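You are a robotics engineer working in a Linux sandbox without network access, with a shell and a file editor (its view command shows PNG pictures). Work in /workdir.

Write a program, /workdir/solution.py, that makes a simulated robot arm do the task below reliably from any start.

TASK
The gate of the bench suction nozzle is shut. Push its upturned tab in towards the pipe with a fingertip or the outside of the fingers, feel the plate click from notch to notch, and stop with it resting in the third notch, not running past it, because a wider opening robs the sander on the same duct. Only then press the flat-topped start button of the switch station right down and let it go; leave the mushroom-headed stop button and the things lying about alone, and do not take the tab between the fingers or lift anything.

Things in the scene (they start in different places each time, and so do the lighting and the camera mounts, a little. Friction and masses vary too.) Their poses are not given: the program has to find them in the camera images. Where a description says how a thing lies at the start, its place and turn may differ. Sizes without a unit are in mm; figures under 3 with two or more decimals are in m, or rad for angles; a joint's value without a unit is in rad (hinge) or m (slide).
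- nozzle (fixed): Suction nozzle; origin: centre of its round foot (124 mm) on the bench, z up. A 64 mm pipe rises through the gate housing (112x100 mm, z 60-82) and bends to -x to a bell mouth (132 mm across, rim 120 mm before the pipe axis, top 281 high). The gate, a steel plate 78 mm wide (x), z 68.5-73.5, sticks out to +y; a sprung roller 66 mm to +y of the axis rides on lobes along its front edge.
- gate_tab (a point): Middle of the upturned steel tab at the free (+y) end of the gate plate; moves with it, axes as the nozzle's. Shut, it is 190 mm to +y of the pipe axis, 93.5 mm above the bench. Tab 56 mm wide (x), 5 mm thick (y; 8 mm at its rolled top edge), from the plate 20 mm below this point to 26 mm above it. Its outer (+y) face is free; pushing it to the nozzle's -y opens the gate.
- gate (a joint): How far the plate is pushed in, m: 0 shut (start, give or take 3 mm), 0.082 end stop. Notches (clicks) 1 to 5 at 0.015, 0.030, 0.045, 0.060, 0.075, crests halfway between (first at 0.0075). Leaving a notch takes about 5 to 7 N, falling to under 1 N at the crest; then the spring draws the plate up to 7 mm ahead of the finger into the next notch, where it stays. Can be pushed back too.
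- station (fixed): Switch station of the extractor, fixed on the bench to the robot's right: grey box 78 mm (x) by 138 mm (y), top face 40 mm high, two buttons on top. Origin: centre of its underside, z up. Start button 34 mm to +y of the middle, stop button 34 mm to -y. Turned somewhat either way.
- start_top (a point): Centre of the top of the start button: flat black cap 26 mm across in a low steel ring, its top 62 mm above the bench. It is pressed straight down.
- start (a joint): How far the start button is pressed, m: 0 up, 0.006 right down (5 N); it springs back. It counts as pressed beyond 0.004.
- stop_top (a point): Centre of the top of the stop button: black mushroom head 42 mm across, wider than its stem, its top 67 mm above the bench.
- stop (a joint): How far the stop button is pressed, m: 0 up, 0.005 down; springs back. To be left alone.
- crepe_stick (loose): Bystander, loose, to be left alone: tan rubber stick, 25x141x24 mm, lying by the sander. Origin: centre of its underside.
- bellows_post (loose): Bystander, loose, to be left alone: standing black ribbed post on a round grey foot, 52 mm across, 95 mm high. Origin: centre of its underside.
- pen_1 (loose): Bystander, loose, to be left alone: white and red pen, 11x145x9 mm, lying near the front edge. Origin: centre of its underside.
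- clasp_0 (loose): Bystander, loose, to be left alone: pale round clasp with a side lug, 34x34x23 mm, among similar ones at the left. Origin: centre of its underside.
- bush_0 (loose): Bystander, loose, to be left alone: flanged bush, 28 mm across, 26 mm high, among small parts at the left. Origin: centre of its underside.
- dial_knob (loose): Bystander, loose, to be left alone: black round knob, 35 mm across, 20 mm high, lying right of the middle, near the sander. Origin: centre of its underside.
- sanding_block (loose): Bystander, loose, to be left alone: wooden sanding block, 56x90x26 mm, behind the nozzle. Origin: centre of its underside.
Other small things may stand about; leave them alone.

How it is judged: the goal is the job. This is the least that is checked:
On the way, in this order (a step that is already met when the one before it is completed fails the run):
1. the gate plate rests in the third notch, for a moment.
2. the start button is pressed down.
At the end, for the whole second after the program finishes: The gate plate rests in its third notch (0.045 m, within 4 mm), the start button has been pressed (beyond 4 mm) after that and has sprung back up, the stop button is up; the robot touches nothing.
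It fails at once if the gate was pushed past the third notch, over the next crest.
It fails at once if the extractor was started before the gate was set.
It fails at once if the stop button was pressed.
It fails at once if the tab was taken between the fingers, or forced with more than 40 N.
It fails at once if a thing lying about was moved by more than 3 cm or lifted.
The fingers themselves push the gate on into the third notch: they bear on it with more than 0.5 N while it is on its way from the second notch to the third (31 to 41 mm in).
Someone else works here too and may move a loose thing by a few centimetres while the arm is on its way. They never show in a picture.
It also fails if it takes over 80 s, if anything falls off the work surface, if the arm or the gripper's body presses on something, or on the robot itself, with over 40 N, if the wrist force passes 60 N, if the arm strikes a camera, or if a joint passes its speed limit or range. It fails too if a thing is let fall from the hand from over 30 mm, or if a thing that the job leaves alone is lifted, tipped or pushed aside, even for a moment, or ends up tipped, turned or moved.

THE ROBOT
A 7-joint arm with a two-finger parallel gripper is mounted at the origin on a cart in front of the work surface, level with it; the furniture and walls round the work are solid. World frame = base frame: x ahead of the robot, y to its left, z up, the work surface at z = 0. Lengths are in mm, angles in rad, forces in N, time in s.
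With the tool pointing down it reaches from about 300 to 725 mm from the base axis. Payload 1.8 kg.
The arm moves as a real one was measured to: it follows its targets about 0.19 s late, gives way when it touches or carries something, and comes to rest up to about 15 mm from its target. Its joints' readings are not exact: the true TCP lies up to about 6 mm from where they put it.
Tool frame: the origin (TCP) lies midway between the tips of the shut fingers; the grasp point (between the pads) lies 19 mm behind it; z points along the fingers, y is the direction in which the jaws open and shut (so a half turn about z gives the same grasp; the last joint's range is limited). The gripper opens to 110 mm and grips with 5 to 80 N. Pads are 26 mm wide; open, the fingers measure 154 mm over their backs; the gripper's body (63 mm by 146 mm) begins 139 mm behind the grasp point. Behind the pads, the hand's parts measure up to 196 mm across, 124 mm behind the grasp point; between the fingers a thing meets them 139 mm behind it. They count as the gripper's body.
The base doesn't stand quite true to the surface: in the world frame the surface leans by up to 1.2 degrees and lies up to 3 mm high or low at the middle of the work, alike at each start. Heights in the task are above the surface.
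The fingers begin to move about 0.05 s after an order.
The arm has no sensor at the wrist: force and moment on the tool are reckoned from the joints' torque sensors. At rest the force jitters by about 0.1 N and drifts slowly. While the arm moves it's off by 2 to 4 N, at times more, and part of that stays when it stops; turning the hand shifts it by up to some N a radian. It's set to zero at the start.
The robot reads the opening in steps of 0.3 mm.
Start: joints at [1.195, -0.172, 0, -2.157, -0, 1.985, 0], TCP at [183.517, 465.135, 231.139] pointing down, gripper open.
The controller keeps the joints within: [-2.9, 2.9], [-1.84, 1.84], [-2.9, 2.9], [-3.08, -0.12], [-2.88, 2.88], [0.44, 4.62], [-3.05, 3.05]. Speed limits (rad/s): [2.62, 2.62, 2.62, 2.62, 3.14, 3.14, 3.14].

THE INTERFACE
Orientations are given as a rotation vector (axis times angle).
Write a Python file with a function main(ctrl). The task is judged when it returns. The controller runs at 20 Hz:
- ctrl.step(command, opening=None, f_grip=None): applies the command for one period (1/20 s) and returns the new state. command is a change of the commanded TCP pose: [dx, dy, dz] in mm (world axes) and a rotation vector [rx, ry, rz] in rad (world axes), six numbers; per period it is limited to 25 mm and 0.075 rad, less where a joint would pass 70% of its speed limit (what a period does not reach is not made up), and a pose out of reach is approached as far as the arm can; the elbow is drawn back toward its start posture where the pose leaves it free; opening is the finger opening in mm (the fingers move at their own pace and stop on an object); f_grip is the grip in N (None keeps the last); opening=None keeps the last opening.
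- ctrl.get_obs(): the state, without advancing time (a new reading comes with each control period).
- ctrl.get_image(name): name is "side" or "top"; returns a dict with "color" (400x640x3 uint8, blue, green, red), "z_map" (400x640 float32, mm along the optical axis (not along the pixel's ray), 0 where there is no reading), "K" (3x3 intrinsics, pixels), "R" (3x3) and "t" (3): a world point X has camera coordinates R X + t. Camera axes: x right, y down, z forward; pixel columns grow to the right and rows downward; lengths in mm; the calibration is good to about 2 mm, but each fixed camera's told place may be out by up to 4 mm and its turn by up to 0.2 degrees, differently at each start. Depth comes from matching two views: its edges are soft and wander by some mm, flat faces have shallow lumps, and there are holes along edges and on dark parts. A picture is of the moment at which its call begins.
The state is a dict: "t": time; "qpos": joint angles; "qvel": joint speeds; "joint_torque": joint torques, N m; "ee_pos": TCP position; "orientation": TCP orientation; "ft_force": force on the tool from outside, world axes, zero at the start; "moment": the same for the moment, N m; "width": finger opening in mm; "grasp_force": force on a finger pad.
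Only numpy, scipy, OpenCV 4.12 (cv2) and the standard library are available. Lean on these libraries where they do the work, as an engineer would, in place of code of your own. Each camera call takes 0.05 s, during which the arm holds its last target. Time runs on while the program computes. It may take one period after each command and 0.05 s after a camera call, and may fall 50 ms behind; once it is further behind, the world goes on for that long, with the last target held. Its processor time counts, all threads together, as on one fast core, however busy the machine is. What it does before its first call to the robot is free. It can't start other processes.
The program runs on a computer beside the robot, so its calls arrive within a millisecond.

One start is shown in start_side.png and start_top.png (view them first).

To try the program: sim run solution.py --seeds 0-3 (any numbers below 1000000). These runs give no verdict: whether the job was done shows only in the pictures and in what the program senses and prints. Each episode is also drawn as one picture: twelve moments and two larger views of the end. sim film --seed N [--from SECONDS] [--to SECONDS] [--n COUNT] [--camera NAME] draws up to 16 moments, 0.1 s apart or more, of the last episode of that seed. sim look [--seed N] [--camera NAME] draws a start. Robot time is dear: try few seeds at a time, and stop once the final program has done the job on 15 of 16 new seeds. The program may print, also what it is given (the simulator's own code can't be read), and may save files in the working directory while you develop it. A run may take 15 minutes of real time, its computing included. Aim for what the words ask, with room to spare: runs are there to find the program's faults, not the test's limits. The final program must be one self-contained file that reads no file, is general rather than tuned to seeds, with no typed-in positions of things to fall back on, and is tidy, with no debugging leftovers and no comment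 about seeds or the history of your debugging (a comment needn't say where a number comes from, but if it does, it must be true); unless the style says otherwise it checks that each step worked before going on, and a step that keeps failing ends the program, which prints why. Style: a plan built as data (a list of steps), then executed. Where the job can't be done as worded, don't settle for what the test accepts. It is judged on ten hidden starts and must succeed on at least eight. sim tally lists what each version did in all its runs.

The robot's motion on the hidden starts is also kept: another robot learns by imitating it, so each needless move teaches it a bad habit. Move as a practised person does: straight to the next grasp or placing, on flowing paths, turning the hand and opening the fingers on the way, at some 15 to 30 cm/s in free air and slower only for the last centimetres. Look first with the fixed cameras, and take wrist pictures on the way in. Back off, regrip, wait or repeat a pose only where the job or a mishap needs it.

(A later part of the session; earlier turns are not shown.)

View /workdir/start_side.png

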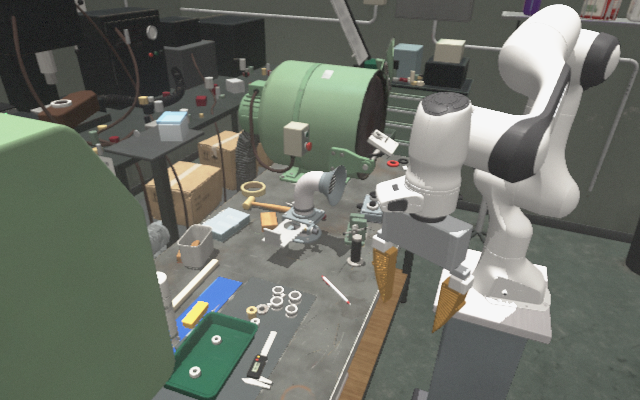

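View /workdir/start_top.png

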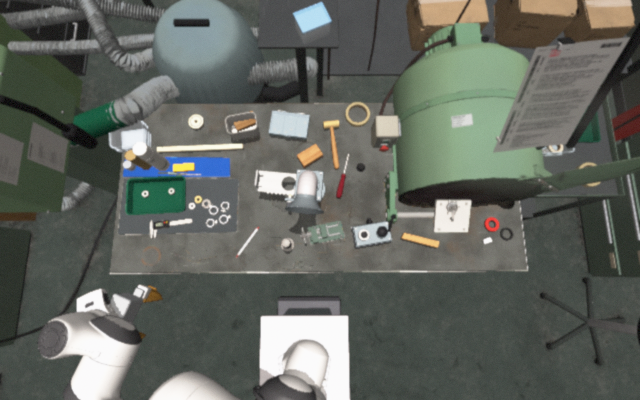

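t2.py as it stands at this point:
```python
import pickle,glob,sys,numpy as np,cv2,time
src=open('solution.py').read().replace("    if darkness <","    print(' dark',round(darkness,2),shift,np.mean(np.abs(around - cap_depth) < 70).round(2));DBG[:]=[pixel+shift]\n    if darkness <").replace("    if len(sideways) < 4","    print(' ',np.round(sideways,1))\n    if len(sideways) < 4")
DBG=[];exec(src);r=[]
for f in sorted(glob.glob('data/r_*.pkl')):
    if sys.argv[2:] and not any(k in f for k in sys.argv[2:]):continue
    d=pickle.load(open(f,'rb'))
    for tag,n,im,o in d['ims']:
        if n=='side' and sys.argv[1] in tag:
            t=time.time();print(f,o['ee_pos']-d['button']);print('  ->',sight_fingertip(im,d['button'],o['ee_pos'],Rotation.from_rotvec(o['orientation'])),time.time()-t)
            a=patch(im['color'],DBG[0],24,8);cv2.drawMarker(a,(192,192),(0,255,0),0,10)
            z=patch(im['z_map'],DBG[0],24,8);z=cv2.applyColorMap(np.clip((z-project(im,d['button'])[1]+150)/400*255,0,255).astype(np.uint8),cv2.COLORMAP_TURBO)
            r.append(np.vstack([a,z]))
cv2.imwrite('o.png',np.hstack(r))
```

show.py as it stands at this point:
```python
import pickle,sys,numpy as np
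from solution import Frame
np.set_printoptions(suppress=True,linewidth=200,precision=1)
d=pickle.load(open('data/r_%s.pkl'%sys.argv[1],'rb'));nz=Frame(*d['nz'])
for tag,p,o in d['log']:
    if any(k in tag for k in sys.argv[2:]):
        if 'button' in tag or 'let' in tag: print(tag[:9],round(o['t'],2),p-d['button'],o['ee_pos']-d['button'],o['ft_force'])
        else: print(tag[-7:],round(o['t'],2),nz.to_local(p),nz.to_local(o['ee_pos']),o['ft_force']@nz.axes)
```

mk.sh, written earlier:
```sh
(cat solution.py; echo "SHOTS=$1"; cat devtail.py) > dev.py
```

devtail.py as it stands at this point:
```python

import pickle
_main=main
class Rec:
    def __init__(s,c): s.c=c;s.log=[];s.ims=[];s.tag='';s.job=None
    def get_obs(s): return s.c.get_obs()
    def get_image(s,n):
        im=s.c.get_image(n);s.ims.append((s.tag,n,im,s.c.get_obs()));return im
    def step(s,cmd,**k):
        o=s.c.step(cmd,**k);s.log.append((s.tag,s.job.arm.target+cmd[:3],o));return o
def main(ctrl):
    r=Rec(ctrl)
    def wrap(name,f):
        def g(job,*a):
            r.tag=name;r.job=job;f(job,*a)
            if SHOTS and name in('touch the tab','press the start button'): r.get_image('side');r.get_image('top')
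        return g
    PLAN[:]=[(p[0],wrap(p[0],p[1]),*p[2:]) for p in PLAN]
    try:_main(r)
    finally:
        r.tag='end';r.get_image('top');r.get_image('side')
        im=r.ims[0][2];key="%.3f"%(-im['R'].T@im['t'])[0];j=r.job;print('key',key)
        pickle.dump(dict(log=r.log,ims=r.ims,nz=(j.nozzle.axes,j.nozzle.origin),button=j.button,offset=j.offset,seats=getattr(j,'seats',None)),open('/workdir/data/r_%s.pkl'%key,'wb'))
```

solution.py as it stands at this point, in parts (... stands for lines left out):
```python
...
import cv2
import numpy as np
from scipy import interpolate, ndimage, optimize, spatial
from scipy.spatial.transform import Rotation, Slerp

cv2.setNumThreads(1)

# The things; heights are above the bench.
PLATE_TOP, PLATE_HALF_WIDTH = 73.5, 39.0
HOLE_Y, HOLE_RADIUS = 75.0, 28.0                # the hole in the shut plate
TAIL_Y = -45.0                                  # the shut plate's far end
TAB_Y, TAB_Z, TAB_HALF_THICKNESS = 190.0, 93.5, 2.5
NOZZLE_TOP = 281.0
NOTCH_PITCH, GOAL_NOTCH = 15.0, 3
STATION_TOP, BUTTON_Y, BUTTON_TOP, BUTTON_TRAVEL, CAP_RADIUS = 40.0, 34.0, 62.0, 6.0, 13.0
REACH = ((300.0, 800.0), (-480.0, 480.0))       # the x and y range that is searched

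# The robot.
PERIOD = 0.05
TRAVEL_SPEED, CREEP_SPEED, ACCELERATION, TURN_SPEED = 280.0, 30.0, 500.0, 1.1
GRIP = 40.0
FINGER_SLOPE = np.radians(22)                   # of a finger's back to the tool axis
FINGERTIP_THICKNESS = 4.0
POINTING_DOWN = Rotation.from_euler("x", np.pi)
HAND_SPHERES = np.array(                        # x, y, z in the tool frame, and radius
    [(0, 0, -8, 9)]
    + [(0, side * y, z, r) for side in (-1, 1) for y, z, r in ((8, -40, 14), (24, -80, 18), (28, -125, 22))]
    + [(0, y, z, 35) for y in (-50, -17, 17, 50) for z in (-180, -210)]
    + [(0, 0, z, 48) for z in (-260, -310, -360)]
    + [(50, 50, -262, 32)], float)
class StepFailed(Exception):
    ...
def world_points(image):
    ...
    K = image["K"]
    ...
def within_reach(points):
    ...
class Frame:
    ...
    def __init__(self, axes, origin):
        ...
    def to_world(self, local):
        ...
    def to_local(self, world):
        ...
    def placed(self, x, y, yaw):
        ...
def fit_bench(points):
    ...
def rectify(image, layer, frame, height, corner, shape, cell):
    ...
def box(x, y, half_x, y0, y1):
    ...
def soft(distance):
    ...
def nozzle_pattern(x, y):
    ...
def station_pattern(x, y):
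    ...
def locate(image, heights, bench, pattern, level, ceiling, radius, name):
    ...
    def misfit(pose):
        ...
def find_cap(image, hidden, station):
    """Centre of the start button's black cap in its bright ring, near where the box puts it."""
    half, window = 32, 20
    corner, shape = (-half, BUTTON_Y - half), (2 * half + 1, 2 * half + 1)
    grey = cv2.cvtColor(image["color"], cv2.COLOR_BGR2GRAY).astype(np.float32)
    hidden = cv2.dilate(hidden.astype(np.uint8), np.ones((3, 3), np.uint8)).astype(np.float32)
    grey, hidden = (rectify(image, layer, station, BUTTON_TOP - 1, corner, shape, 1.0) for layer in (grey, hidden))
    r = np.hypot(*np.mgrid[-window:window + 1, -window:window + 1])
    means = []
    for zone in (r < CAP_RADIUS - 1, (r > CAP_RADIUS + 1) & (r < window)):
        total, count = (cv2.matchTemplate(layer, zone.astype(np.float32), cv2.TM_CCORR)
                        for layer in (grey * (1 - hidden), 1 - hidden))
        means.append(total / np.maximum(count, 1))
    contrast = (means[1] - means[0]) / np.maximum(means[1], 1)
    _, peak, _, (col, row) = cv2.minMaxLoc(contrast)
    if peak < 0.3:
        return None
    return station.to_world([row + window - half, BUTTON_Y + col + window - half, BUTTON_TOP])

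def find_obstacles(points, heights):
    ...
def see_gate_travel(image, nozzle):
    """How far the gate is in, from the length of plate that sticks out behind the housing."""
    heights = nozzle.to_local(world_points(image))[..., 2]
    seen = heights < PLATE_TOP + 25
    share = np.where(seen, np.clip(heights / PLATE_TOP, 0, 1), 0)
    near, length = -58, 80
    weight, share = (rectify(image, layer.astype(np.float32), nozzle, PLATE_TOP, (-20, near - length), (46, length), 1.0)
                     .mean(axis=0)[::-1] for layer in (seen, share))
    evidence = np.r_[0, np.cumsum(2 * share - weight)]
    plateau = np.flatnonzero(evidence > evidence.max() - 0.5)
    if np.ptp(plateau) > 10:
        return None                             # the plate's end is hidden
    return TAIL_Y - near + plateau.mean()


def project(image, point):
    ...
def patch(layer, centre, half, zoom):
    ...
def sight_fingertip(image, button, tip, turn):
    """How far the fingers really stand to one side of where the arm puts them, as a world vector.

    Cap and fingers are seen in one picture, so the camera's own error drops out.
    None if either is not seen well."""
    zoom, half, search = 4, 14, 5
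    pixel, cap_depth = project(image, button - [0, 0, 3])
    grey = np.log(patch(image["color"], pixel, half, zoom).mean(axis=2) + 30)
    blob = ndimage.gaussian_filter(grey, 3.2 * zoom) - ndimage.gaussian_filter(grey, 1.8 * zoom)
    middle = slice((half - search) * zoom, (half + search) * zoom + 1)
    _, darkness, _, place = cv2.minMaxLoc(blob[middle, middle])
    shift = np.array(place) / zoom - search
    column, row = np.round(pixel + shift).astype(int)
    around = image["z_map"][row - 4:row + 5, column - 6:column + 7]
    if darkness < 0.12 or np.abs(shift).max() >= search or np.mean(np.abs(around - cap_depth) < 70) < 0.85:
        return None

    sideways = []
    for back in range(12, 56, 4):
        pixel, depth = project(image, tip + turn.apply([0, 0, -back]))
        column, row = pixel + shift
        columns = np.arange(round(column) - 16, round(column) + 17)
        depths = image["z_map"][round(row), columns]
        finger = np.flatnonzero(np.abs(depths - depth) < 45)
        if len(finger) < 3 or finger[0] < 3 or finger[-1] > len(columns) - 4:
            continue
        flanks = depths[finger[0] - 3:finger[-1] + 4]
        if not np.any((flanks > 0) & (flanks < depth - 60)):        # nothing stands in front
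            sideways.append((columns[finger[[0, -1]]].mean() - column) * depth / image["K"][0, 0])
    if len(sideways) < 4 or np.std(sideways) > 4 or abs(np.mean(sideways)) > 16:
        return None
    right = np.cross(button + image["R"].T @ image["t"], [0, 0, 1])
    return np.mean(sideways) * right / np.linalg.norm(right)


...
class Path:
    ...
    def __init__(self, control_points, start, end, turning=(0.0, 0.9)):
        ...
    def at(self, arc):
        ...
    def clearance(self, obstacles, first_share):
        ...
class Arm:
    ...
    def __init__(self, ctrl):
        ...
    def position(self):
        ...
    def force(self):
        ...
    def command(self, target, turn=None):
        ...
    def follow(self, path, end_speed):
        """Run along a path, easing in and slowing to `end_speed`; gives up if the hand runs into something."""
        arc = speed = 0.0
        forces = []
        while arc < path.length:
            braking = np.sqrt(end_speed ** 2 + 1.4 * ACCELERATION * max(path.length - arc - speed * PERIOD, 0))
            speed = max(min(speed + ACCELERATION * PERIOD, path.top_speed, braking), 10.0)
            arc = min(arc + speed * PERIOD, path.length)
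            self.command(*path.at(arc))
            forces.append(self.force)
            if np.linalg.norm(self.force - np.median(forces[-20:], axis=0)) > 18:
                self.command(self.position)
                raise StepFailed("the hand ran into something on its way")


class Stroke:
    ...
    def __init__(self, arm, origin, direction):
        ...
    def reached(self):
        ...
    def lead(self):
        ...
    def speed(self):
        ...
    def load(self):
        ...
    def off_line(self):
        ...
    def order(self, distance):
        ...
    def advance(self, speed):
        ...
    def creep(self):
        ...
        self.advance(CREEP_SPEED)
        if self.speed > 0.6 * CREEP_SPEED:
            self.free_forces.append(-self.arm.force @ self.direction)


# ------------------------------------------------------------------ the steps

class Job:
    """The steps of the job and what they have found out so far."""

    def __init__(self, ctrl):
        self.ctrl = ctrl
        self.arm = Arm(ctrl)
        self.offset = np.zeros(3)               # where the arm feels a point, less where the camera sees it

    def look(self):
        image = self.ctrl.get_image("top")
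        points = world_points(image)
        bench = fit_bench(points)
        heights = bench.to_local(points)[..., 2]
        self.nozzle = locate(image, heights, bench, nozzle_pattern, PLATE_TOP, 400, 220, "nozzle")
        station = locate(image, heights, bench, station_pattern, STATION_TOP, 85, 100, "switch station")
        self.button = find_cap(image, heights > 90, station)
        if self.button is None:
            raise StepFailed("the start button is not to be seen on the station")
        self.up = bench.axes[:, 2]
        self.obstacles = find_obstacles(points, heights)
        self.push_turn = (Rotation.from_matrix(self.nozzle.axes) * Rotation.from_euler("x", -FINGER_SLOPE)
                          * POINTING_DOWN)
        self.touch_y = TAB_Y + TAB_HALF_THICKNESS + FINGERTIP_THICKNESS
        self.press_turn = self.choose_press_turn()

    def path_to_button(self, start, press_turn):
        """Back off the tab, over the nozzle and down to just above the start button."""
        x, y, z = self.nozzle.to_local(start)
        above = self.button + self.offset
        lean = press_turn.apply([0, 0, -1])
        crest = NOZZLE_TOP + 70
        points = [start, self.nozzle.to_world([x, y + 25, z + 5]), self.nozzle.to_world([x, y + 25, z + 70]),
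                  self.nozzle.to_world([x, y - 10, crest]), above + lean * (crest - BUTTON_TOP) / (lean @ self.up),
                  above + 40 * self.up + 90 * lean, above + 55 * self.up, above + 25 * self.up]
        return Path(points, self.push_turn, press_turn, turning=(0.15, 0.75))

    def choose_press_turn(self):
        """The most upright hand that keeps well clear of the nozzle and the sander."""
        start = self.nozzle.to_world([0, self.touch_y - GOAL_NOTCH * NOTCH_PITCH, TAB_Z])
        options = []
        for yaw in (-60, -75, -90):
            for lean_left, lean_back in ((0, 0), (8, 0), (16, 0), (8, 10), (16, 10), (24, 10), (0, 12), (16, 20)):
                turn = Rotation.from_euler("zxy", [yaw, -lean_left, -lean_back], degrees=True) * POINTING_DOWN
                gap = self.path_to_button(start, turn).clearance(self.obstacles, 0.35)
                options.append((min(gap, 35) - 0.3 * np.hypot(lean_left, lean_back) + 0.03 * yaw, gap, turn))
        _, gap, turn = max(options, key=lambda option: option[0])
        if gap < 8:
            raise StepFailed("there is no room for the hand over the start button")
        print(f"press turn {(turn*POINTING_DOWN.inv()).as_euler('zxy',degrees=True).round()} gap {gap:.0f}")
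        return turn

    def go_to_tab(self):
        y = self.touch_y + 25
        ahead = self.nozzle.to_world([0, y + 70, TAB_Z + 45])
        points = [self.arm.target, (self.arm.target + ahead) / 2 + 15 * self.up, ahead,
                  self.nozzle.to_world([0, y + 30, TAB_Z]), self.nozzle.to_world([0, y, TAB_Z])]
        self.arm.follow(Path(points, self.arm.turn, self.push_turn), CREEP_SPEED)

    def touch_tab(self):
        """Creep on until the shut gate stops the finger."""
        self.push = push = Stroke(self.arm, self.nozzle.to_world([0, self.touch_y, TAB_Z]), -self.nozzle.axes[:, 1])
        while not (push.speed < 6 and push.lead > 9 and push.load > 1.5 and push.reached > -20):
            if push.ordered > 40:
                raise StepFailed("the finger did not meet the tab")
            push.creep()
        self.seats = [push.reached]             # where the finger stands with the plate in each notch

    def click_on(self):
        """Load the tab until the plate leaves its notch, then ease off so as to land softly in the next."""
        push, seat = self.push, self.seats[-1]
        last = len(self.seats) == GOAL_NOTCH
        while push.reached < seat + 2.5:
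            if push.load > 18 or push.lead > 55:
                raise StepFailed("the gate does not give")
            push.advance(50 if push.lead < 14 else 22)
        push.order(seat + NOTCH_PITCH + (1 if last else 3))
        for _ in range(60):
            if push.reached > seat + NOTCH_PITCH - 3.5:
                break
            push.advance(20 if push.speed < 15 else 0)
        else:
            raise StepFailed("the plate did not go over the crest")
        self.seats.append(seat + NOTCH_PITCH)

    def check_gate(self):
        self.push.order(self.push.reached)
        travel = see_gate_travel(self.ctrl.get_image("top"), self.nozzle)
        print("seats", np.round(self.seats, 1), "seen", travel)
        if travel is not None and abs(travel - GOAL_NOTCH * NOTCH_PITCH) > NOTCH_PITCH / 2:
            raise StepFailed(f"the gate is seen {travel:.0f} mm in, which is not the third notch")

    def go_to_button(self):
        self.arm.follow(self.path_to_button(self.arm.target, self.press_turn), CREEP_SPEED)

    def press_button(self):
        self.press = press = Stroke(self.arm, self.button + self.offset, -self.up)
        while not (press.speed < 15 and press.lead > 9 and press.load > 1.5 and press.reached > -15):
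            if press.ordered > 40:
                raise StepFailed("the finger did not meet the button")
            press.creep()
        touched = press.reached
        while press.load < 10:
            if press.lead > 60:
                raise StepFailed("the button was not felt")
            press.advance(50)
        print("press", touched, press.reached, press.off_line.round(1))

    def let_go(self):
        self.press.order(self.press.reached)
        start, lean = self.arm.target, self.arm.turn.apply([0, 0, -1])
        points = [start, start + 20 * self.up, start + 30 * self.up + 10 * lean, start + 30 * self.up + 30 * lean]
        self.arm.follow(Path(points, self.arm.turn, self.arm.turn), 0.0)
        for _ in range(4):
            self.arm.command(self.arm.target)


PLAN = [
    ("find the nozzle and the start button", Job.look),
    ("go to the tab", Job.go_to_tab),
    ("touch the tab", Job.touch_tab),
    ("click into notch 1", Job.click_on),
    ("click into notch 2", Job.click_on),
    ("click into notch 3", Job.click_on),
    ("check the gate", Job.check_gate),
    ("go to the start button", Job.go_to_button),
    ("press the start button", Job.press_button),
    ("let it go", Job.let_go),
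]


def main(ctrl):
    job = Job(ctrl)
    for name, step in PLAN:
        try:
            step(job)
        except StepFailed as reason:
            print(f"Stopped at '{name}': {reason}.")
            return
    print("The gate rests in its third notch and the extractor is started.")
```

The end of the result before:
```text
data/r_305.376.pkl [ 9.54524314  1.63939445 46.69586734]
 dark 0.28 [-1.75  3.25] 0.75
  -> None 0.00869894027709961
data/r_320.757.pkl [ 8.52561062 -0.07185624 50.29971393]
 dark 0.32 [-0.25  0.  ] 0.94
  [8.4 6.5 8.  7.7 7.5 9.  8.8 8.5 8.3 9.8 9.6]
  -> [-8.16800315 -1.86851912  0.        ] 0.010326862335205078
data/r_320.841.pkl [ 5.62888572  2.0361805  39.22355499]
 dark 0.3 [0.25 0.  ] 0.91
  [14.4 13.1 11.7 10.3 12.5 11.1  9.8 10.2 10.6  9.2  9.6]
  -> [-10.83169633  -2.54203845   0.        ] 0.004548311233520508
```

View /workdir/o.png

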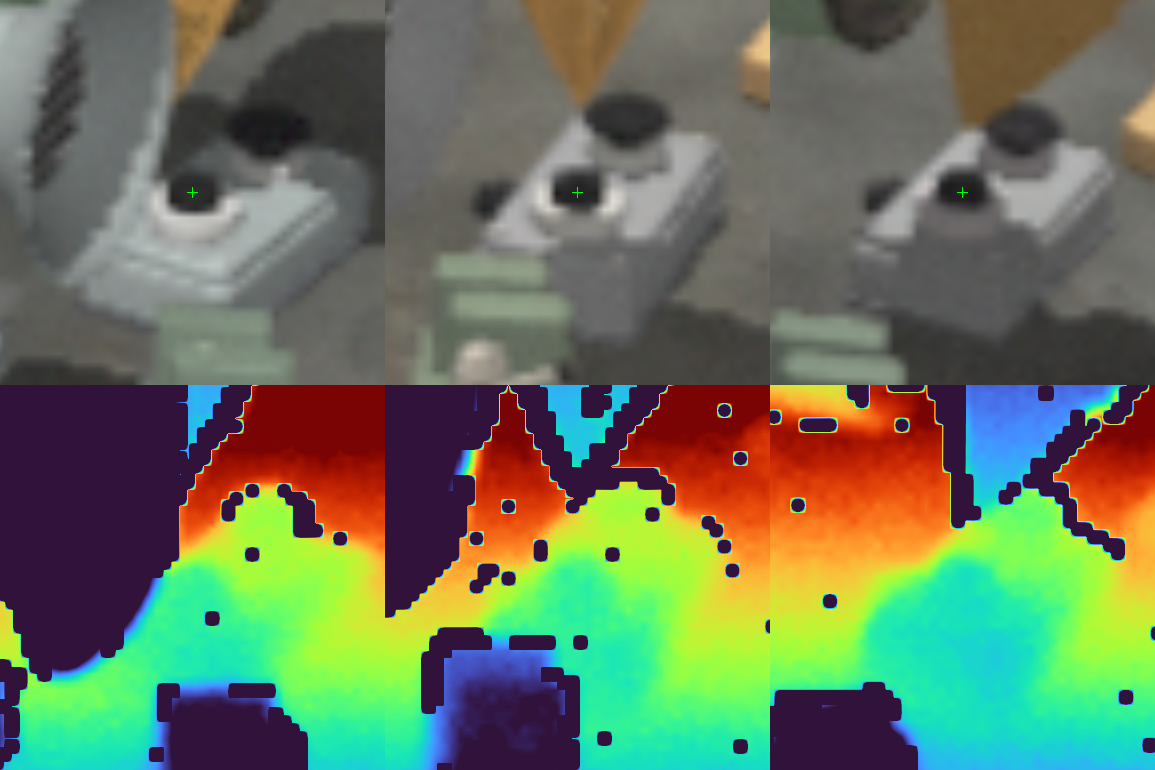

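```bash
cd /workdir; python3 - <<'E'
s=open('solution.py').read()
def rep(a,b):
    global s
    assert s.count(a)==1,a
    s=s.replace(a,b)
a=s.index('    sideways = []\n');b=s.index('    if len(sideways) < 4')
s=s[:a]+'''    (near, _), (far, _) = project(image, tip), project(image, tip + turn.apply([0, 0, -50]))
    across = np.array([near[1] - far[1], far[0] - near[0]]) / np.linalg.norm(far - near)
    steps = np.arange(-18, 18.5, 0.5)
    sideways = []
    for back in range(14, 56, 4):
        pixel, depth = project(image, tip + turn.apply([0, 0, -back]))
        line = pixel + shift + steps[:, None] * across
        depths = ndimage.map_coordinates(image["z_map"], line.T[::-1], order=0)
        finger = np.flatnonzero(np.abs(depths - depth) < 45)
        if len(finger) < 5 or finger[0] < 9 or finger[-1] > len(steps) - 10:
            continue
        flanks = depths[finger[0] - 9:finger[-1] + 10]
        if not np.any((flanks > 0) & (flanks < depth - 60)):        # nothing stands in front
            sideways.append(steps[finger[[0, -1]]].mean() / across[0] * depth / image["K"][0, 0])
'''+s[b:]
rep("TAIL_Y = -45.0 ","TAIL_Y = -43.0 ")
rep('''    around = image["z_map"][row - 4:row + 5, column - 6:column + 7]
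''','''    around = image["z_map"][row - 2:row + 4, column - 4:column + 5]
''')
rep("< 70) < 0.85","< 70) < 0.75")
rep('''    if np.ptp(plateau) > 10:
        return None                             # the plate's end is hidden
''','''    if np.ptp(plateau) > 10 or plateau[0] < 4:
        return None                             # the plate's end is hidden
''')
rep('''sticks out behind the housing."""''','''sticks out behind the housing.

    None if the plate's end cannot be seen."""''')
a=s.index('class Job:')
s=s[:a]+'''class Job:
    """The steps of the job and what they have found out so far."""

    def __init__(self, ctrl):
        self.ctrl = ctrl
        self.arm = Arm(ctrl)
        self.nozzle = self.button = self.up = self.obstacles = None
        self.push_turn = self.press_turn = None
        self.push = None                        # the stroke on the tab
        self.notch = 0                          # the notch the plate is in
        self.seat = 0.0                         # how far along the stroke the finger meets the tab there

    def look(self):
        """Find the nozzle and the start button, and settle how to hold the hand at each."""
        for tries_left in (2, 1, 0):
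            try:
                self.survey(self.ctrl.get_image("top"))
                break
            except StepFailed:
                if not tries_left:
                    raise
        lean_back = Rotation.from_euler("x", -FINGER_SLOPE)
        self.push_turn = Rotation.from_matrix(self.nozzle.axes) * lean_back * POINTING_DOWN
        self.press_turn = self.choose_press_turn()

    def survey(self, image):
        points = world_points(image)
        bench = fit_bench(points)
        heights = bench.to_local(points)[..., 2]
        self.nozzle = locate(image, heights, bench, nozzle_pattern, PLATE_TOP, 400, 220, "nozzle")
        station = locate(image, heights, bench, station_pattern, STATION_TOP, 85, 100, "switch station")
        self.button = find_cap(image, heights > 90, station)
        self.up = bench.axes[:, 2]
        self.obstacles = find_obstacles(points, heights)

    def path_to_button(self, start, press_turn):
        """Back off the tab, over the nozzle and down to just above the start button."""
        x, y, z = self.nozzle.to_local(start)
        lean = press_turn.apply([0, 0, -1])
        crest = NOZZLE_TOP + 70
        points = [start,
                  self.nozzle.to_world([x, y + 25, z + 5]),
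                  self.nozzle.to_world([x, y + 25, z + 70]),
                  self.nozzle.to_world([x, y - 10, crest]),
                  self.button + lean * (crest - BUTTON_TOP) / (lean @ self.up),
                  self.button + 40 * self.up + 90 * lean,
                  self.button + (STAND_OFF + 30) * self.up,
                  self.button + STAND_OFF * self.up]
        return Path(points, self.push_turn, press_turn, turning=(0.15, 0.75))

    def choose_press_turn(self):
        """The most upright hand that keeps well clear of the nozzle and the sander."""
        start = self.nozzle.to_world([0, TOUCH_Y - GOAL_NOTCH * NOTCH_PITCH, TAB_Z])
        options = []
        for yaw in (-60, -75, -90):
            for lean_left, lean_back in ((0, 0), (8, 0), (16, 0), (8, 10), (16, 10), (24, 10), (0, 12), (16, 20)):
                turn = Rotation.from_euler("zxy", [yaw, -lean_left, -lean_back], degrees=True) * POINTING_DOWN
                gap = self.path_to_button(start, turn).clearance(self.obstacles, 0.35)
                options.append((min(gap, 35) - 0.3 * np.hypot(lean_left, lean_back) + 0.03 * yaw, gap, turn))
        _, gap, turn = max(options, key=lambda option: option[0])
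        if gap < 8:
            raise StepFailed("there is no room for the hand over the start button")
        return turn

    def go_to_tab(self):
        """Swing in behind the tab, shutting the fingers and leaning the hand on the way."""
        y = TOUCH_Y + STAND_OFF
        ahead = self.nozzle.to_world([0, y + 70, TAB_Z + 45])
        points = [self.arm.target, (self.arm.target + ahead) / 2 + 15 * self.up, ahead,
                  self.nozzle.to_world([0, y + 30, TAB_Z]), self.nozzle.to_world([0, y, TAB_Z])]
        self.arm.follow(Path(points, self.arm.turn, self.push_turn), CREEP_SPEED)
        if self.arm.state["width"] > 4:
            raise StepFailed("the fingers did not shut")

    def touch_tab(self):
        """Creep on until the shut gate stops the finger."""
        self.push = push = Stroke(self.arm, self.nozzle.to_world([0, TOUCH_Y, TAB_Z]), -self.nozzle.axes[:, 1])
        while not (push.speed < 6 and push.lead > 9 and push.load > 1.5 and push.reached > -18):
            if push.ordered > 45:
                raise StepFailed("the finger did not meet the tab")
            push.creep()
        self.seat = push.reached

    def click_into(self, notch):
        """Push on, a click at a time, until the plate is in the given notch."""
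        for _ in range(3):
            if self.notch >= notch:
                break
            self.click()
            if self.notch > 1:                  # before that the plate's end is too near the housing to be seen
                self.confirm_notch()
        if not notch <= self.notch <= GOAL_NOTCH:
            raise StepFailed(f"the plate is in notch {self.notch}")

    def click(self):
        """Load the tab until the plate leaves its notch, then ease off so as to land softly in the next."""
        push, next_seat = self.push, self.seat + NOTCH_PITCH
        while push.reached < self.seat + 2.5:
            if push.load > 18 or push.lead > 55:
                raise StepFailed("the gate does not give")
            push.advance(50 if push.lead < 14 else 22)
        push.order(next_seat + (1 if self.notch + 1 == GOAL_NOTCH else 3))
        while push.reached < next_seat - 3.5:
            if push.ordered > next_seat + 20:
                raise StepFailed("the plate did not go over the crest")
            push.advance(20 if push.speed < 15 else 0)
        self.notch, self.seat = self.notch + 1, next_seat

    def confirm_notch(self):
        """Let the clicks felt, the finger's place and the plate's end in the top picture vote on the notch."""
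        seen = see_gate_travel(self.ctrl.get_image("top"), self.nozzle)
        if seen is not None:
            self.notch = int(np.median([self.notch, round(self.seat / NOTCH_PITCH), round(seen / NOTCH_PITCH)]))

    def go_to_button(self):
        self.push.order(self.push.reached - 2)
        self.arm.follow(self.path_to_button(self.arm.target, self.press_turn), CREEP_SPEED)

    def press_button(self):
        """Press until the button bottoms; if it was not felt to give, lift and aim again."""
        for blind_shift in (0, -9, 9):
            error = sight_fingertip(self.ctrl.get_image("side"), self.button, self.arm.position,
                                    Rotation.from_rotvec(self.arm.state["orientation"]))
            aim = self.button + [blind_shift, 0, 0] if error is None else self.button - error
            if self.press_at(aim):
                return
            self.lift(STAND_OFF + 15)
        raise StepFailed("the start button was not felt to go down")

    def press_at(self, aim):
        """Push straight down on a point; true if it sank under the finger and then stopped it."""
        press = Stroke(self.arm, aim, -self.up)
        while press.load < 2.5 or press.reached < -15:
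            if press.reached > 18 or press.lead > 35:
                return False
            press.creep()
        touched = press.reached
        while press.load < PRESS_FORCE:
            if press.reached > 22 or press.lead > 60:
                return False
            press.advance(50 if press.load < 6 else 25)
        return press.reached - touched > BUTTON_TRAVEL / 4

    def lift(self, height):
        """Take the finger straight up, and on along the hand's axis."""
        start, lean = self.arm.position + 2 * self.up, self.arm.turn.apply([0, 0, -1])
        self.arm.command(start)
        third = height / 3
        points = [start, start + third * self.up, start + third * (self.up + lean), start + third * (self.up + 2 * lean)]
        self.arm.follow(Path(points, self.arm.turn, self.arm.turn), 0.0)
        for _ in range(3):
            self.arm.command(self.arm.target)

    def let_go(self):
        self.lift(50)
        if (self.arm.position - self.button) @ self.up < 15:
            raise StepFailed("the finger did not come clear of the button")


PLAN = [
    ("find the nozzle and the start button", Job.look),
    ("go to the tab", Job.go_to_tab),
    ("touch the tab", Job.touch_tab),
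    ("click into notch 1", Job.click_into, 1),
    ("click into notch 2", Job.click_into, 2),
    ("click into notch 3", Job.click_into, GOAL_NOTCH),
    ("go to the start button", Job.go_to_button),
    ("press the start button", Job.press_button),
    ("let it go", Job.let_go),
]


def main(ctrl):
    job = Job(ctrl)
    for name, step, *arguments in PLAN:
        try:
            step(job, *arguments)
        except StepFailed as reason:
            job.arm.command(job.arm.position)   # take the load off whatever is being touched
            print(f"Stopped at '{name}': {reason}.")
            return
    print("The gate rests in its third notch and the extractor is started.")
'''
rep("                self.command(self.position)\n","")
rep('''    if peak < 0.3:
        return None
''','''    if peak < 0.3:
        raise StepFailed("the start button is not to be seen on the station")
''')
rep('''GRIP = 40.0
''','''GRIP, PRESS_FORCE = 40.0, 8.5
STAND_OFF = 25.0                                # creeping begins this far before a touch
''')
rep('''FINGERTIP_THICKNESS = 4.0
''','''TOUCH_Y = TAB_Y + TAB_HALF_THICKNESS + 4.0      # the TCP with a finger's back on the shut gate's tab
''')
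# the soft-contact guard must not take the release of a pressed button for a collision
open('solution.py','w').write(s)

t=open('devtail.py').read()
t=t.replace("_main=main\n",'''_main=main
def _spy(f,name):
    def g(*a):
        v=f(*a);print(name,None if v is None else np.round(v,1));return v
    return g
see_gate_travel=_spy(see_gate_travel,'seen');sight_fingertip=_spy(sight_fingertip,'sight')
''').replace("seats=getattr(j,'seats',None)","seat=j.seat").replace("offset=j.offset,","")
t+='''        L=r.log;P=np.array([o['ee_pos'] for _,_,o in L]);T=[t for t,_,_ in L]
        adv=TOUCH_Y-j.nozzle.to_local(P)[:,1];m=np.array([('notch' in t) for t in T]);k=np.flatnonzero(m)[-1]
        print('seat0 %.1f  max travel %.1f'%(j.seat-45,adv[k-5:k+10].max()-(j.seat-45)),'turn',(j.press_turn*POINTING_DOWN.inv()).as_euler('zxy',degrees=True).round())
        Rm=Rotation.from_rotvec([o['orientation'] for _,_,o in L]).as_matrix()
        g=(j.obstacles.query(P[:,None]+HAND_SPHERES[:,:3]@Rm.transpose(0,2,1))[0]-HAND_SPHERES[:,3]).min(1)
        print('min gap %.0f'%g[k+15:].min(),'button',j.button.round(),'tab',j.nozzle.to_world([0,190,93]).round())
        print('press z/F',' '.join('%.1f/%.1f'%((o['ee_pos']-j.button)[2],o['ft_force'][2]) for t,_,o in [l for l in L if 'press' in l[0]][-16:]))
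'''
t=t.replace("if SHOTS and name in('touch the tab','press the start button'): r.get_image('side');r.get_image('top')","if SHOTS and name=='press the start button': r.tag='pressed';r.get_image('side')")
open('devtail.py','w').write(t)
E
python3 t2.py end; mkdir -p old; mv data/r_* old; sh mk.sh 1; sim run dev.py --seeds 4-9
```

```text
data/r_305.376.pkl [ 9.54524314  1.63939445 46.69586734]
 dark 0.28 [-1.75  3.25] 0.96
  []
  -> None 0.008913278579711914
data/r_320.757.pkl [ 8.52561062 -0.07185624 50.29971393]
 dark 0.32 [-0.25  0.  ] 1.0
  [7.9 6.2 7.9 7.9 7.9 9.6 7.9 7.9 7.8 9.6 7.8]
  -> [-7.83431627 -1.79218464  0.        ] 0.008392810821533203
data/r_320.841.pkl [ 5.62888572  2.0361805  39.22355499]
 dark 0.3 [0.25 0.  ] 1.0
  [8.3 9.3 7.2 8.3 8.2 9.2 7.2 5.1 6.1 6.1]
  -> [-7.31429368 -1.71655622  0.        ] 0.007554531097412109
seed 4: ran (14.66 s, 0.71 s of it while the program computed)
  peaks (forces smoothed over 0.04 s; joint_speed as a share of its limit): {'wrist_N': 14.41, 'joint_speed': 0.33}
  printed:
    seen 30.0
    seen 46.5
    sight [-4.2 -1.1  0. ]
    The gate rests in its third notch and the extractor is started.
    key 322.527
    seat0 -1.4  max travel 44.6 turn [-75.   0.   0.]
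    min gap 30 button [ 490. -209.   58.] tab [569. 301.  95.]
    press z/F 17.0/1.1 15.3/1.2 13.6/0.7 12.0/0.2 10.4/-0.1 8.8/-0.4 7.3/-0.1 5.9/1.7 4.9/2.5 4.1/3.0 3.5/3.5 3.0/3.6 2.5/3.8 1.7/4.6 0.7/4.8 -0.3/12.1
seed 5: ran (14.98 s, 0.73 s of it while the program computed)
  peaks (forces smoothed over 0.04 s; joint_speed as a share of its limit): {'wrist_N': 14.76, 'joint_speed': 0.44}
  printed:
    seen 31.0
    seen 47.5
    sight [-7.9 -1.7  0. ]
    The gate rests in its third notch and the extractor is started.
    key 296.429
    seat0 -0.9  max travel 44.0 turn [-60. -16. -20.]
    min gap 38 button [ 443. -270.   62.] tab [628. 208.  99.]
    press z/F 14.7/0.7 13.0/0.8 11.3/0.6 9.6/0.1 8.0/1.4 6.5/2.2 5.3/2.3 4.3/3.1 3.4/3.2 2.6/4.0 1.9/4.3 1.3/4.6 0.6/5.0 -0.2/5.1 -0.9/8.7 -1.3/12.3
seed 6: ran (21.66 s, 0.76 s of it while the program computed)
  peaks (forces smoothed over 0.04 s; joint_speed as a share of its limit): {'wrist_N': 14.39, 'joint_speed': 0.48}
  printed:
    seen 34.5
    seen 46.5
    sight [-4.8 -1.4  0. ]
    sight [-3.6 -1.   0. ]
    sight [-5.6 -1.6  0. ]
    Stopped at 'press the start button': the start button was not felt to go down.
    key 305.091
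    seat0 -2.6  max travel 44.2 turn [-90. -24. -10.]
    min gap 34 button [ 527. -267.   63.] tab [671. 224.  99.]
    press z/F -2.7/1.9 -0.6/1.5 1.9/1.5 5.2/1.6 9.2/2.7 13.9/3.9 19.1/2.9 24.2/3.6 29.0/3.2 33.3/3.0 36.7/3.4 39.3/2.2 41.0/2.3 42.0/3.0 42.4/3.2 42.4/3.0
seed 7: ran (15.07 s, 0.72 s of it while the program computed)
  peaks (forces smoothed over 0.04 s; joint_speed as a share of its limit): {'wrist_N': 13.49, 'joint_speed': 0.22}
  printed:
    seen 29.5
    seen 42.5
    sight [-1.9 -0.6  0. ]
    The gate rests in its third notch and the extractor is started.
    key 322.566
    seat0 -1.3  max travel 44.8 turn [-75.   0.   0.]
    min gap 26 button [ 517. -219.   65.] tab [600. 185. 102.]
    press z/F 9.3/-0.4 7.8/-0.5 6.3/-0.6 4.8/-0.3 3.3/0.0 1.8/-0.2 0.3/0.1 -0.9/1.4 -1.8/2.1 -2.5/2.7 -3.0/3.3 -3.5/3.5 -4.2/4.1 -5.2/4.9 -6.4/6.5 -7.0/13.6
seed 8: ran (14.97 s, 0.42 s of it while the program computed)
  peaks (forces smoothed over 0.04 s; joint_speed as a share of its limit): {'wrist_N': 13.75, 'joint_speed': 0.26}
  printed:
    seen 33.5
    seen 46.5
    sight [-3.6 -0.9  0. ]
    The gate rests in its third notch and the extractor is started.
    key 295.307
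    seat0 -1.7  max travel 44.5 turn [-90.   0.   0.]
    min gap 28 button [ 494. -223.   62.] tab [541. 270. 100.]
    press z/F 11.9/-0.1 10.3/-0.1 8.8/-0.1 7.3/-0.0 5.9/0.1 4.5/-0.2 3.0/0.3 1.8/1.5 0.9/1.9 0.2/2.4 -0.4/3.1 -0.9/3.7 -1.5/4.9 -2.3/4.9 -3.4/5.5 -4.2/13.3
seed 9: ran (14.17 s, 0.37 s of it while the program computed)
  peaks (forces smoothed over 0.04 s; joint_speed as a share of its limit): {'wrist_N': 13.63, 'joint_speed': 0.24}
  printed:
    seen 32.0
    seen 47.5
    sight [-1.  -0.3  0. ]
    The gate rests in its third notch and the extractor is started.
    key 292.749
    seat0 -1.4  max travel 45.1 turn [-60.   0.   0.]
    min gap 29 button [ 517. -201.   62.] tab [625. 189.  98.]
    press z/F 14.2/-0.6 12.5/-1.1 10.9/-1.6 9.3/-0.8 7.8/-0.6 6.3/-0.4 4.8/0.1 3.4/1.2 2.2/1.5 1.4/2.5 0.8/2.7 0.3/2.7 -0.4/3.0 -1.3/3.8 -2.4/4.2 -3.5/11.8
seed 4 drawn, picture: /workdir/pics/film_14_4.png
seed 5 drawn, picture: /workdir/pics/film_14_5.png
seed 6 drawn, picture: /workdir/pics/film_14_6.png
seed 7 drawn, picture: /workdir/pics/film_14_7.png
seed 8 drawn, picture: /workdir/pics/film_14_8.png
seed 9 drawn, picture: /workdir/pics/film_14_9.png
6 run
```

```bash
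cd /workdir; python3 show.py 305.091 press | head -100; python3 t2.py press 305.091 322.527 296.429 | grep -v '^ '; cp o.png o2.png; python3 - <<'E'
import pickle,glob,cv2,numpy as np
from solution import *
r=[]
for f in sorted(glob.glob('data/r_*')):
    d=pickle.load(open(f,'rb'))
    for tag,n,im,o in d['ims']:
        if tag=='pressed': r.append(patch(im['color'],project(im,d['button'])[0],20,8))
cv2.imwrite('o.png',np.hstack(r))
E
```

View /workdir/pics/film_14_6.png

View /workdir/o.png

```text
press the 11.51 [ 4.4 -1.2 23.5] [-31.8   8.9  34.9] [-2.4 -8.5  2.5]
press the 11.56 [ 8.8 -2.1 22. ] [-31.7   9.1  33.5] [-2.6 -8.5  1.9]
press the 11.61 [13.2 -3.1 20.4] [-31.1   9.2  32.7] [-2.7 -8.5  1.6]
press the 11.66 [17.5 -4.1 18.9] [-29.4   8.9  32.6] [-2.8 -9.3  2.3]
press the 11.71 [19.8 -5.  17.4] [-26.8   8.2  32.9] [-2.9 -8.8  3.5]
press the 11.76 [19.8 -5.8 15.9] [-23.5   7.2  33.1] [-2.1 -7.7  3.1]
press the 11.81 [19.8 -6.6 14.4] [-19.9   6.1  33.1] [-2.9 -9.   3.3]
press the 11.86 [19.8 -7.2 12.9] [-16.7   4.9  32.5] [-2.6 -9.1  2.6]
press the 11.91 [19.8 -7.6 11.4] [-14.2   3.9  31.2] [-3.4 -8.7  2.9]
press the 11.96 [19.8 -7.9  9.9] [-12.6   3.   29.4] [-2.6 -8.8  2.1]
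press the 12.01 [19.8 -8.2  8.4] [-11.8   2.3  27.2] [-3.3 -7.5  2.7]
press the 12.06 [19.8 -8.3  6.9] [-11.4   1.8  24.8] [-3.4 -8.6  2.9]
press the 12.11 [19.8 -8.4  5.4] [-11.4   1.4  22.5] [-3.6 -9.4  2.3]
press the 12.16 [19.8 -8.4  3.9] [-11.5   1.   20.3] [-3.4 -9.2  1.3]
press the 12.21 [19.8 -8.3  2.3] [-11.7   0.7  18.4] [-3.8 -9.5  1.7]
press the 12.26 [19.8 -8.2  0.8] [-11.8   0.5  16.7] [-3.2 -9.9  2.2]
press the 12.31 [19.8 -8.1 -0.7] [-11.9   0.4  15.2] [-3.7 -9.6  2.5]
press the 12.36 [19.8 -8.  -2.2] [-12.    0.3  13.8] [ -3.5 -10.5   3.8]
press the 12.41 [19.8 -7.9 -3.7] [-12.    0.4  12.4] [-3.7 -9.8  4. ]
press the 12.46 [19.8 -7.8 -5.2] [-12.    0.5  11.1] [-3.  -9.7  4.3]
press the 12.51 [19.8 -7.7 -6.7] [-11.9   0.6   9.7] [-2.6 -9.9  4.3]
press the 12.56 [19.8 -7.6 -8.2] [-11.9   0.7   8.4] [ -1.8 -10.    4.4]
press the 12.61 [19.8 -7.5 -9.7] [-11.9   0.9   7. ] [ -1.3 -10.1   3.9]
press the 12.66 [ 19.8  -7.4 -11.2] [-11.9   1.    5.6] [ -2.2 -10.2   2.8]
press the 12.71 [ 19.8  -7.3 -12.7] [-11.9   1.1   4.2] [ -2.2 -10.1   2.6]
press the 12.76 [ 19.8  -7.3 -14.2] [-11.9   1.1   2.7] [ -1.6 -10.2   2.5]
press the 12.81 [ 19.8  -7.2 -15.7] [-12.    1.2   1.3] [ -2.  -10.2   2. ]
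press the 12.86 [ 19.8  -7.2 -17.2] [-12.    1.2  -0.2] [-2.1 -8.8  1.7]
press the 12.91 [ 19.8  -7.1 -18.7] [-12.1   1.2  -1.6] [-2.7 -8.3  2.8]
press the 12.96 [ 19.8  -7.1 -20.2] [-12.5   1.   -3. ] [-2.6 -8.2  3.3]
press the 13.01 [ 19.8  -7.  -21.7] [-12.6   0.9  -4. ] [-3.9 -7.3  5.3]
press the 13.06 [ 19.8  -7.  -24.2] [-12.4   0.8  -4.4] [-4.6 -6.7  6.3]
press the 13.11 [ 19.8  -7.  -26.7] [-12.3   0.8  -4.4] [-6.1 -6.6  6.8]
press the 13.16 [ 19.8  -6.9 -29.2] [-12.2   0.8  -4.5] [-6.6 -5.6  7.5]
press the 13.21 [ 19.8  -6.9 -31.7] [-12.2   0.8  -4.9] [-6.5 -5.2  9.4]
press the 13.26 [ 19.8  -6.9 -32.9] [-12.2   0.8  -5.2] [-7.5 -5.  11.7]
press the 13.31 [  2.5  -2.8 -16.8] [-12.1   0.7  -5.3] [-8.9 -4.3 12.8]
press the 13.36 [-12.2   0.7  -1.9] [-12.1   0.8  -5.4] [-8.2 -4.8 13.4]
press the 13.41 [-12.3   0.8   0.6] [-12.9   0.9  -4.8] [-1.8 -7.9  6.3]
press the 13.46 [-12.4   1.2   4.3] [-14.7   1.3  -2.9] [-0.4 -9.1  1.3]
press the 13.51 [-12.8   2.1   9.2] [-18.1   1.9  -0.9] [-1.6 -9.1  1. ]
press the 13.56 [-13.4   3.7  15.2] [-21.4   2.5   1.4] [ -2.4 -10.9   1.8]
press the 13.61 [-14.    5.4  19.9] [-23.9   3.1   4.6] [-3.1 -9.8  1.6]
press the 13.66 [-14.7   6.9  23.9] [-25.2   3.9   8.7] [-3.5 -9.9  2.5]
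press the 13.71 [-15.2   8.3  27.1] [-26.    5.   13.4] [ -2.7 -10.    1.5]
press the 13.76 [-15.6   9.4  29.6] [-26.5   6.2  18.5] [-2.5 -9.2  2.4]
press the 13.81 [-15.9  10.2  31.4] [-26.9   7.7  23.7] [-3.4 -9.6  2.7]
press the 13.86 [-16.1  10.7  32.6] [-27.    9.2  28.6] [-2.1 -9.9  2.7]
press the 13.91 [-16.3  11.1  33.3] [-27.2  10.9  32.9] [-2.1 -9.8  2.1]
press the 13.96 [-16.3  11.3  33.8] [-27.3  12.5  36.4] [-2.7 -9.3  1.7]
press the 14.01 [-16.4  11.4  34.2] [-27.6  13.8  39. ] [-2.3 -9.2  2.2]
press the 14.06 [-16.4  11.4  34.2] [-28.   14.9  40.8] [-2.4 -8.6  2.3]
press the 14.11 [-16.4  11.4  34.2] [-28.5  15.6  41.8] [-2.7 -8.3  1.9]
press the 14.16 [-16.4  11.4  34.2] [-29.   16.   42.2] [-2.6 -8.4  2.1]
press the 14.26 [-11.4   9.6  32.6] [-30.1  16.2  41.9] [-2.5 -8.5  1.5]
press the 14.31 [-7.4  7.7 31.1] [-30.5  16.1  41.6] [-2.7 -8.   1.9]
press the 14.36 [-3.3  5.9 29.6] [-30.7  15.9  41.6] [-1.9 -8.1  2.1]
press the 14.41 [ 0.9  4.1 28. ] [-30.8  15.7  41.5] [-2.3 -7.8  2.2]
press the 14.46 [ 5.   2.3 26.5] [-30.7  15.3  41.4] [-3.  -7.5  2.1]
press the 14.51 [ 9.1  0.5 25. ] [-29.8  14.5  41.4] [-3.4 -7.9  2.1]
press the 14.56 [13.1 -1.2 23.5] [-28.2  13.4  41.2] [-3.7 -8.1  2.8]
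press the 14.61 [16.9 -2.7 21.9] [-25.8  11.9  40.9] [-4.6 -8.   3.8]
press the 14.66 [18.6 -4.  20.4] [-22.8  10.2  40.3] [-3.2 -9.   3.5]
press the 14.71 [18.6 -5.2 18.9] [-19.6   8.4  39.5] [-2.4 -9.4  3.1]
press the 14.76 [18.6 -6.1 17.4] [-16.4   6.6  38.2] [-1.9 -9.3  3.7]
press the 14.81 [18.6 -6.8 15.9] [-13.8   4.9  36.6] [-1.5 -9.5  3.5]
press the 14.86 [18.6 -7.3 14.4] [-12.2   3.3  34.5] [-3.  -8.2  4.5]
press the 14.91 [18.6 -7.6 12.9] [-11.3   2.   32.1] [-2.1 -8.   3.4]
press the 14.96 [18.6 -7.8 11.4] [-11.2   0.9  29.7] [-2.5 -7.6  3.1]
press the 15.01 [18.6 -7.8  9.9] [-11.5   0.1  27.4] [-1.8 -8.9  2.2]
press the 15.06 [18.6 -7.7  8.4] [-12.   -0.5  25.3] [-2.1 -9.4  2.6]
press the 15.11 [18.6 -7.5  6.9] [-12.3  -0.8  23.4] [-2.2 -8.7  2.3]
press the 15.16 [18.6 -7.3  5.4] [-12.6  -0.7  21.7] [-1.9 -8.6  2.8]
press the 15.21 [18.6 -7.1  3.9] [-12.7  -0.5  20.1] [-1.9 -9.3  3.2]
press the 15.26 [18.6 -6.9  2.4] [-12.9  -0.2  18.7] [-1.8 -8.6  3. ]
press the 15.31 [18.6 -6.8  0.9] [-12.9   0.2  17.3] [-1.5 -9.6  2.8]
press the 15.36 [18.6 -6.7 -0.6] [-13.    0.7  15.9] [-1.6 -8.9  3.4]
press the 15.41 [18.6 -6.7 -2.1] [-13.    1.   14.5] [-0.9 -8.2  3. ]
press the 15.46 [18.6 -6.7 -3.6] [-13.    1.3  13.2] [-1.2 -8.5  2.7]
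press the 15.51 [18.6 -6.7 -5.1] [-13.    1.5  11.8] [-1.8 -8.5  3. ]
press the 15.56 [18.6 -6.8 -6.6] [-13.    1.6  10.4] [-2.  -8.5  3.2]
press the 15.61 [18.6 -6.8 -8.2] [-13.1   1.6   8.9] [-2.1 -8.4  2.7]
press the 15.66 [18.6 -6.9 -9.7] [-13.2   1.7   7.5] [-2.8 -8.   3.6]
press the 15.71 [ 18.6  -6.9 -11.2] [-13.2   1.7   5.9] [-1.7 -7.3  2.8]
press the 15.76 [ 18.6  -7.  -12.7] [-13.3   1.7   4.4] [-2.1 -6.6  2.1]
press the 15.81 [ 18.6  -7.1 -14.2] [-13.3   1.7   2.9] [-1.2 -7.4  1.7]
press the 15.86 [ 18.6  -7.2 -15.7] [-13.3   1.7   1.4] [-0.6 -7.8  1.7]
press the 15.91 [ 18.6  -7.2 -17.2] [-13.3   1.7  -0.1] [-0.8 -7.8  1.5]
press the 15.96 [ 18.6  -7.3 -18.7] [-13.3   1.7  -1.5] [-1.5 -8.5  1.6]
press the 16.01 [ 18.6  -7.3 -20.2] [-13.3   1.7  -3. ] [-1.2 -8.8  1.5]
press the 16.06 [ 18.5  -7.4 -21.7] [-13.1   1.7  -4.3] [-3.1 -8.1  3.7]
press the 16.11 [ 18.5  -7.4 -23.2] [-12.9   1.4  -5. ] [-5.1 -6.1  7.8]
press the 16.16 [ 18.5  -7.4 -25.7] [-12.8   1.2  -4.9] [-6.5 -5.1  8.7]
press the 16.21 [ 18.5  -7.4 -26.9] [-12.7   1.2  -4.9] [-7.1 -4.5  8.6]
press the 16.26 [ 18.5  -7.4 -28.2] [-12.7   1.1  -5.1] [-7.5 -4.1  9.7]
press the 16.31 [ 18.5  -7.4 -29.4] [-12.7   1.1  -5.3] [-8.4 -3.7 11. ]
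press the 16.36 [  0.5  -2.5 -14.3] [-12.6   1.1  -5.5] [-8.6 -3.5 11.2]
press the 16.41 [-12.7   1.1  -2.1] [-12.8   1.1  -5.6] [-7.  -4.1 11.6]
press the 16.46 [-12.7   1.2   0.4] [-13.4   1.4  -5. ] [-1.4 -9.   6.5]
press the 16.51 [-12.9   1.6   4.2] [-15.2   1.9  -3.1] [-0.5 -8.7  1.8]
data/r_296.429.pkl [-5.60069578  4.62125975 32.00915109]
data/r_296.429.pkl [ 8.97515054  0.12998534 -1.46843441]
data/r_305.091.pkl [-31.77107736   8.71787284  37.07280859]
data/r_305.091.pkl [-29.51876294  16.22787813  42.2148287 ]
data/r_305.091.pkl [-30.01057474  16.67172858  42.05336944]
data/r_322.527.pkl [-3.60584898 -2.64990545 31.62317967]
data/r_322.527.pkl [ 4.39802351  1.43392374 -0.40030441]
```

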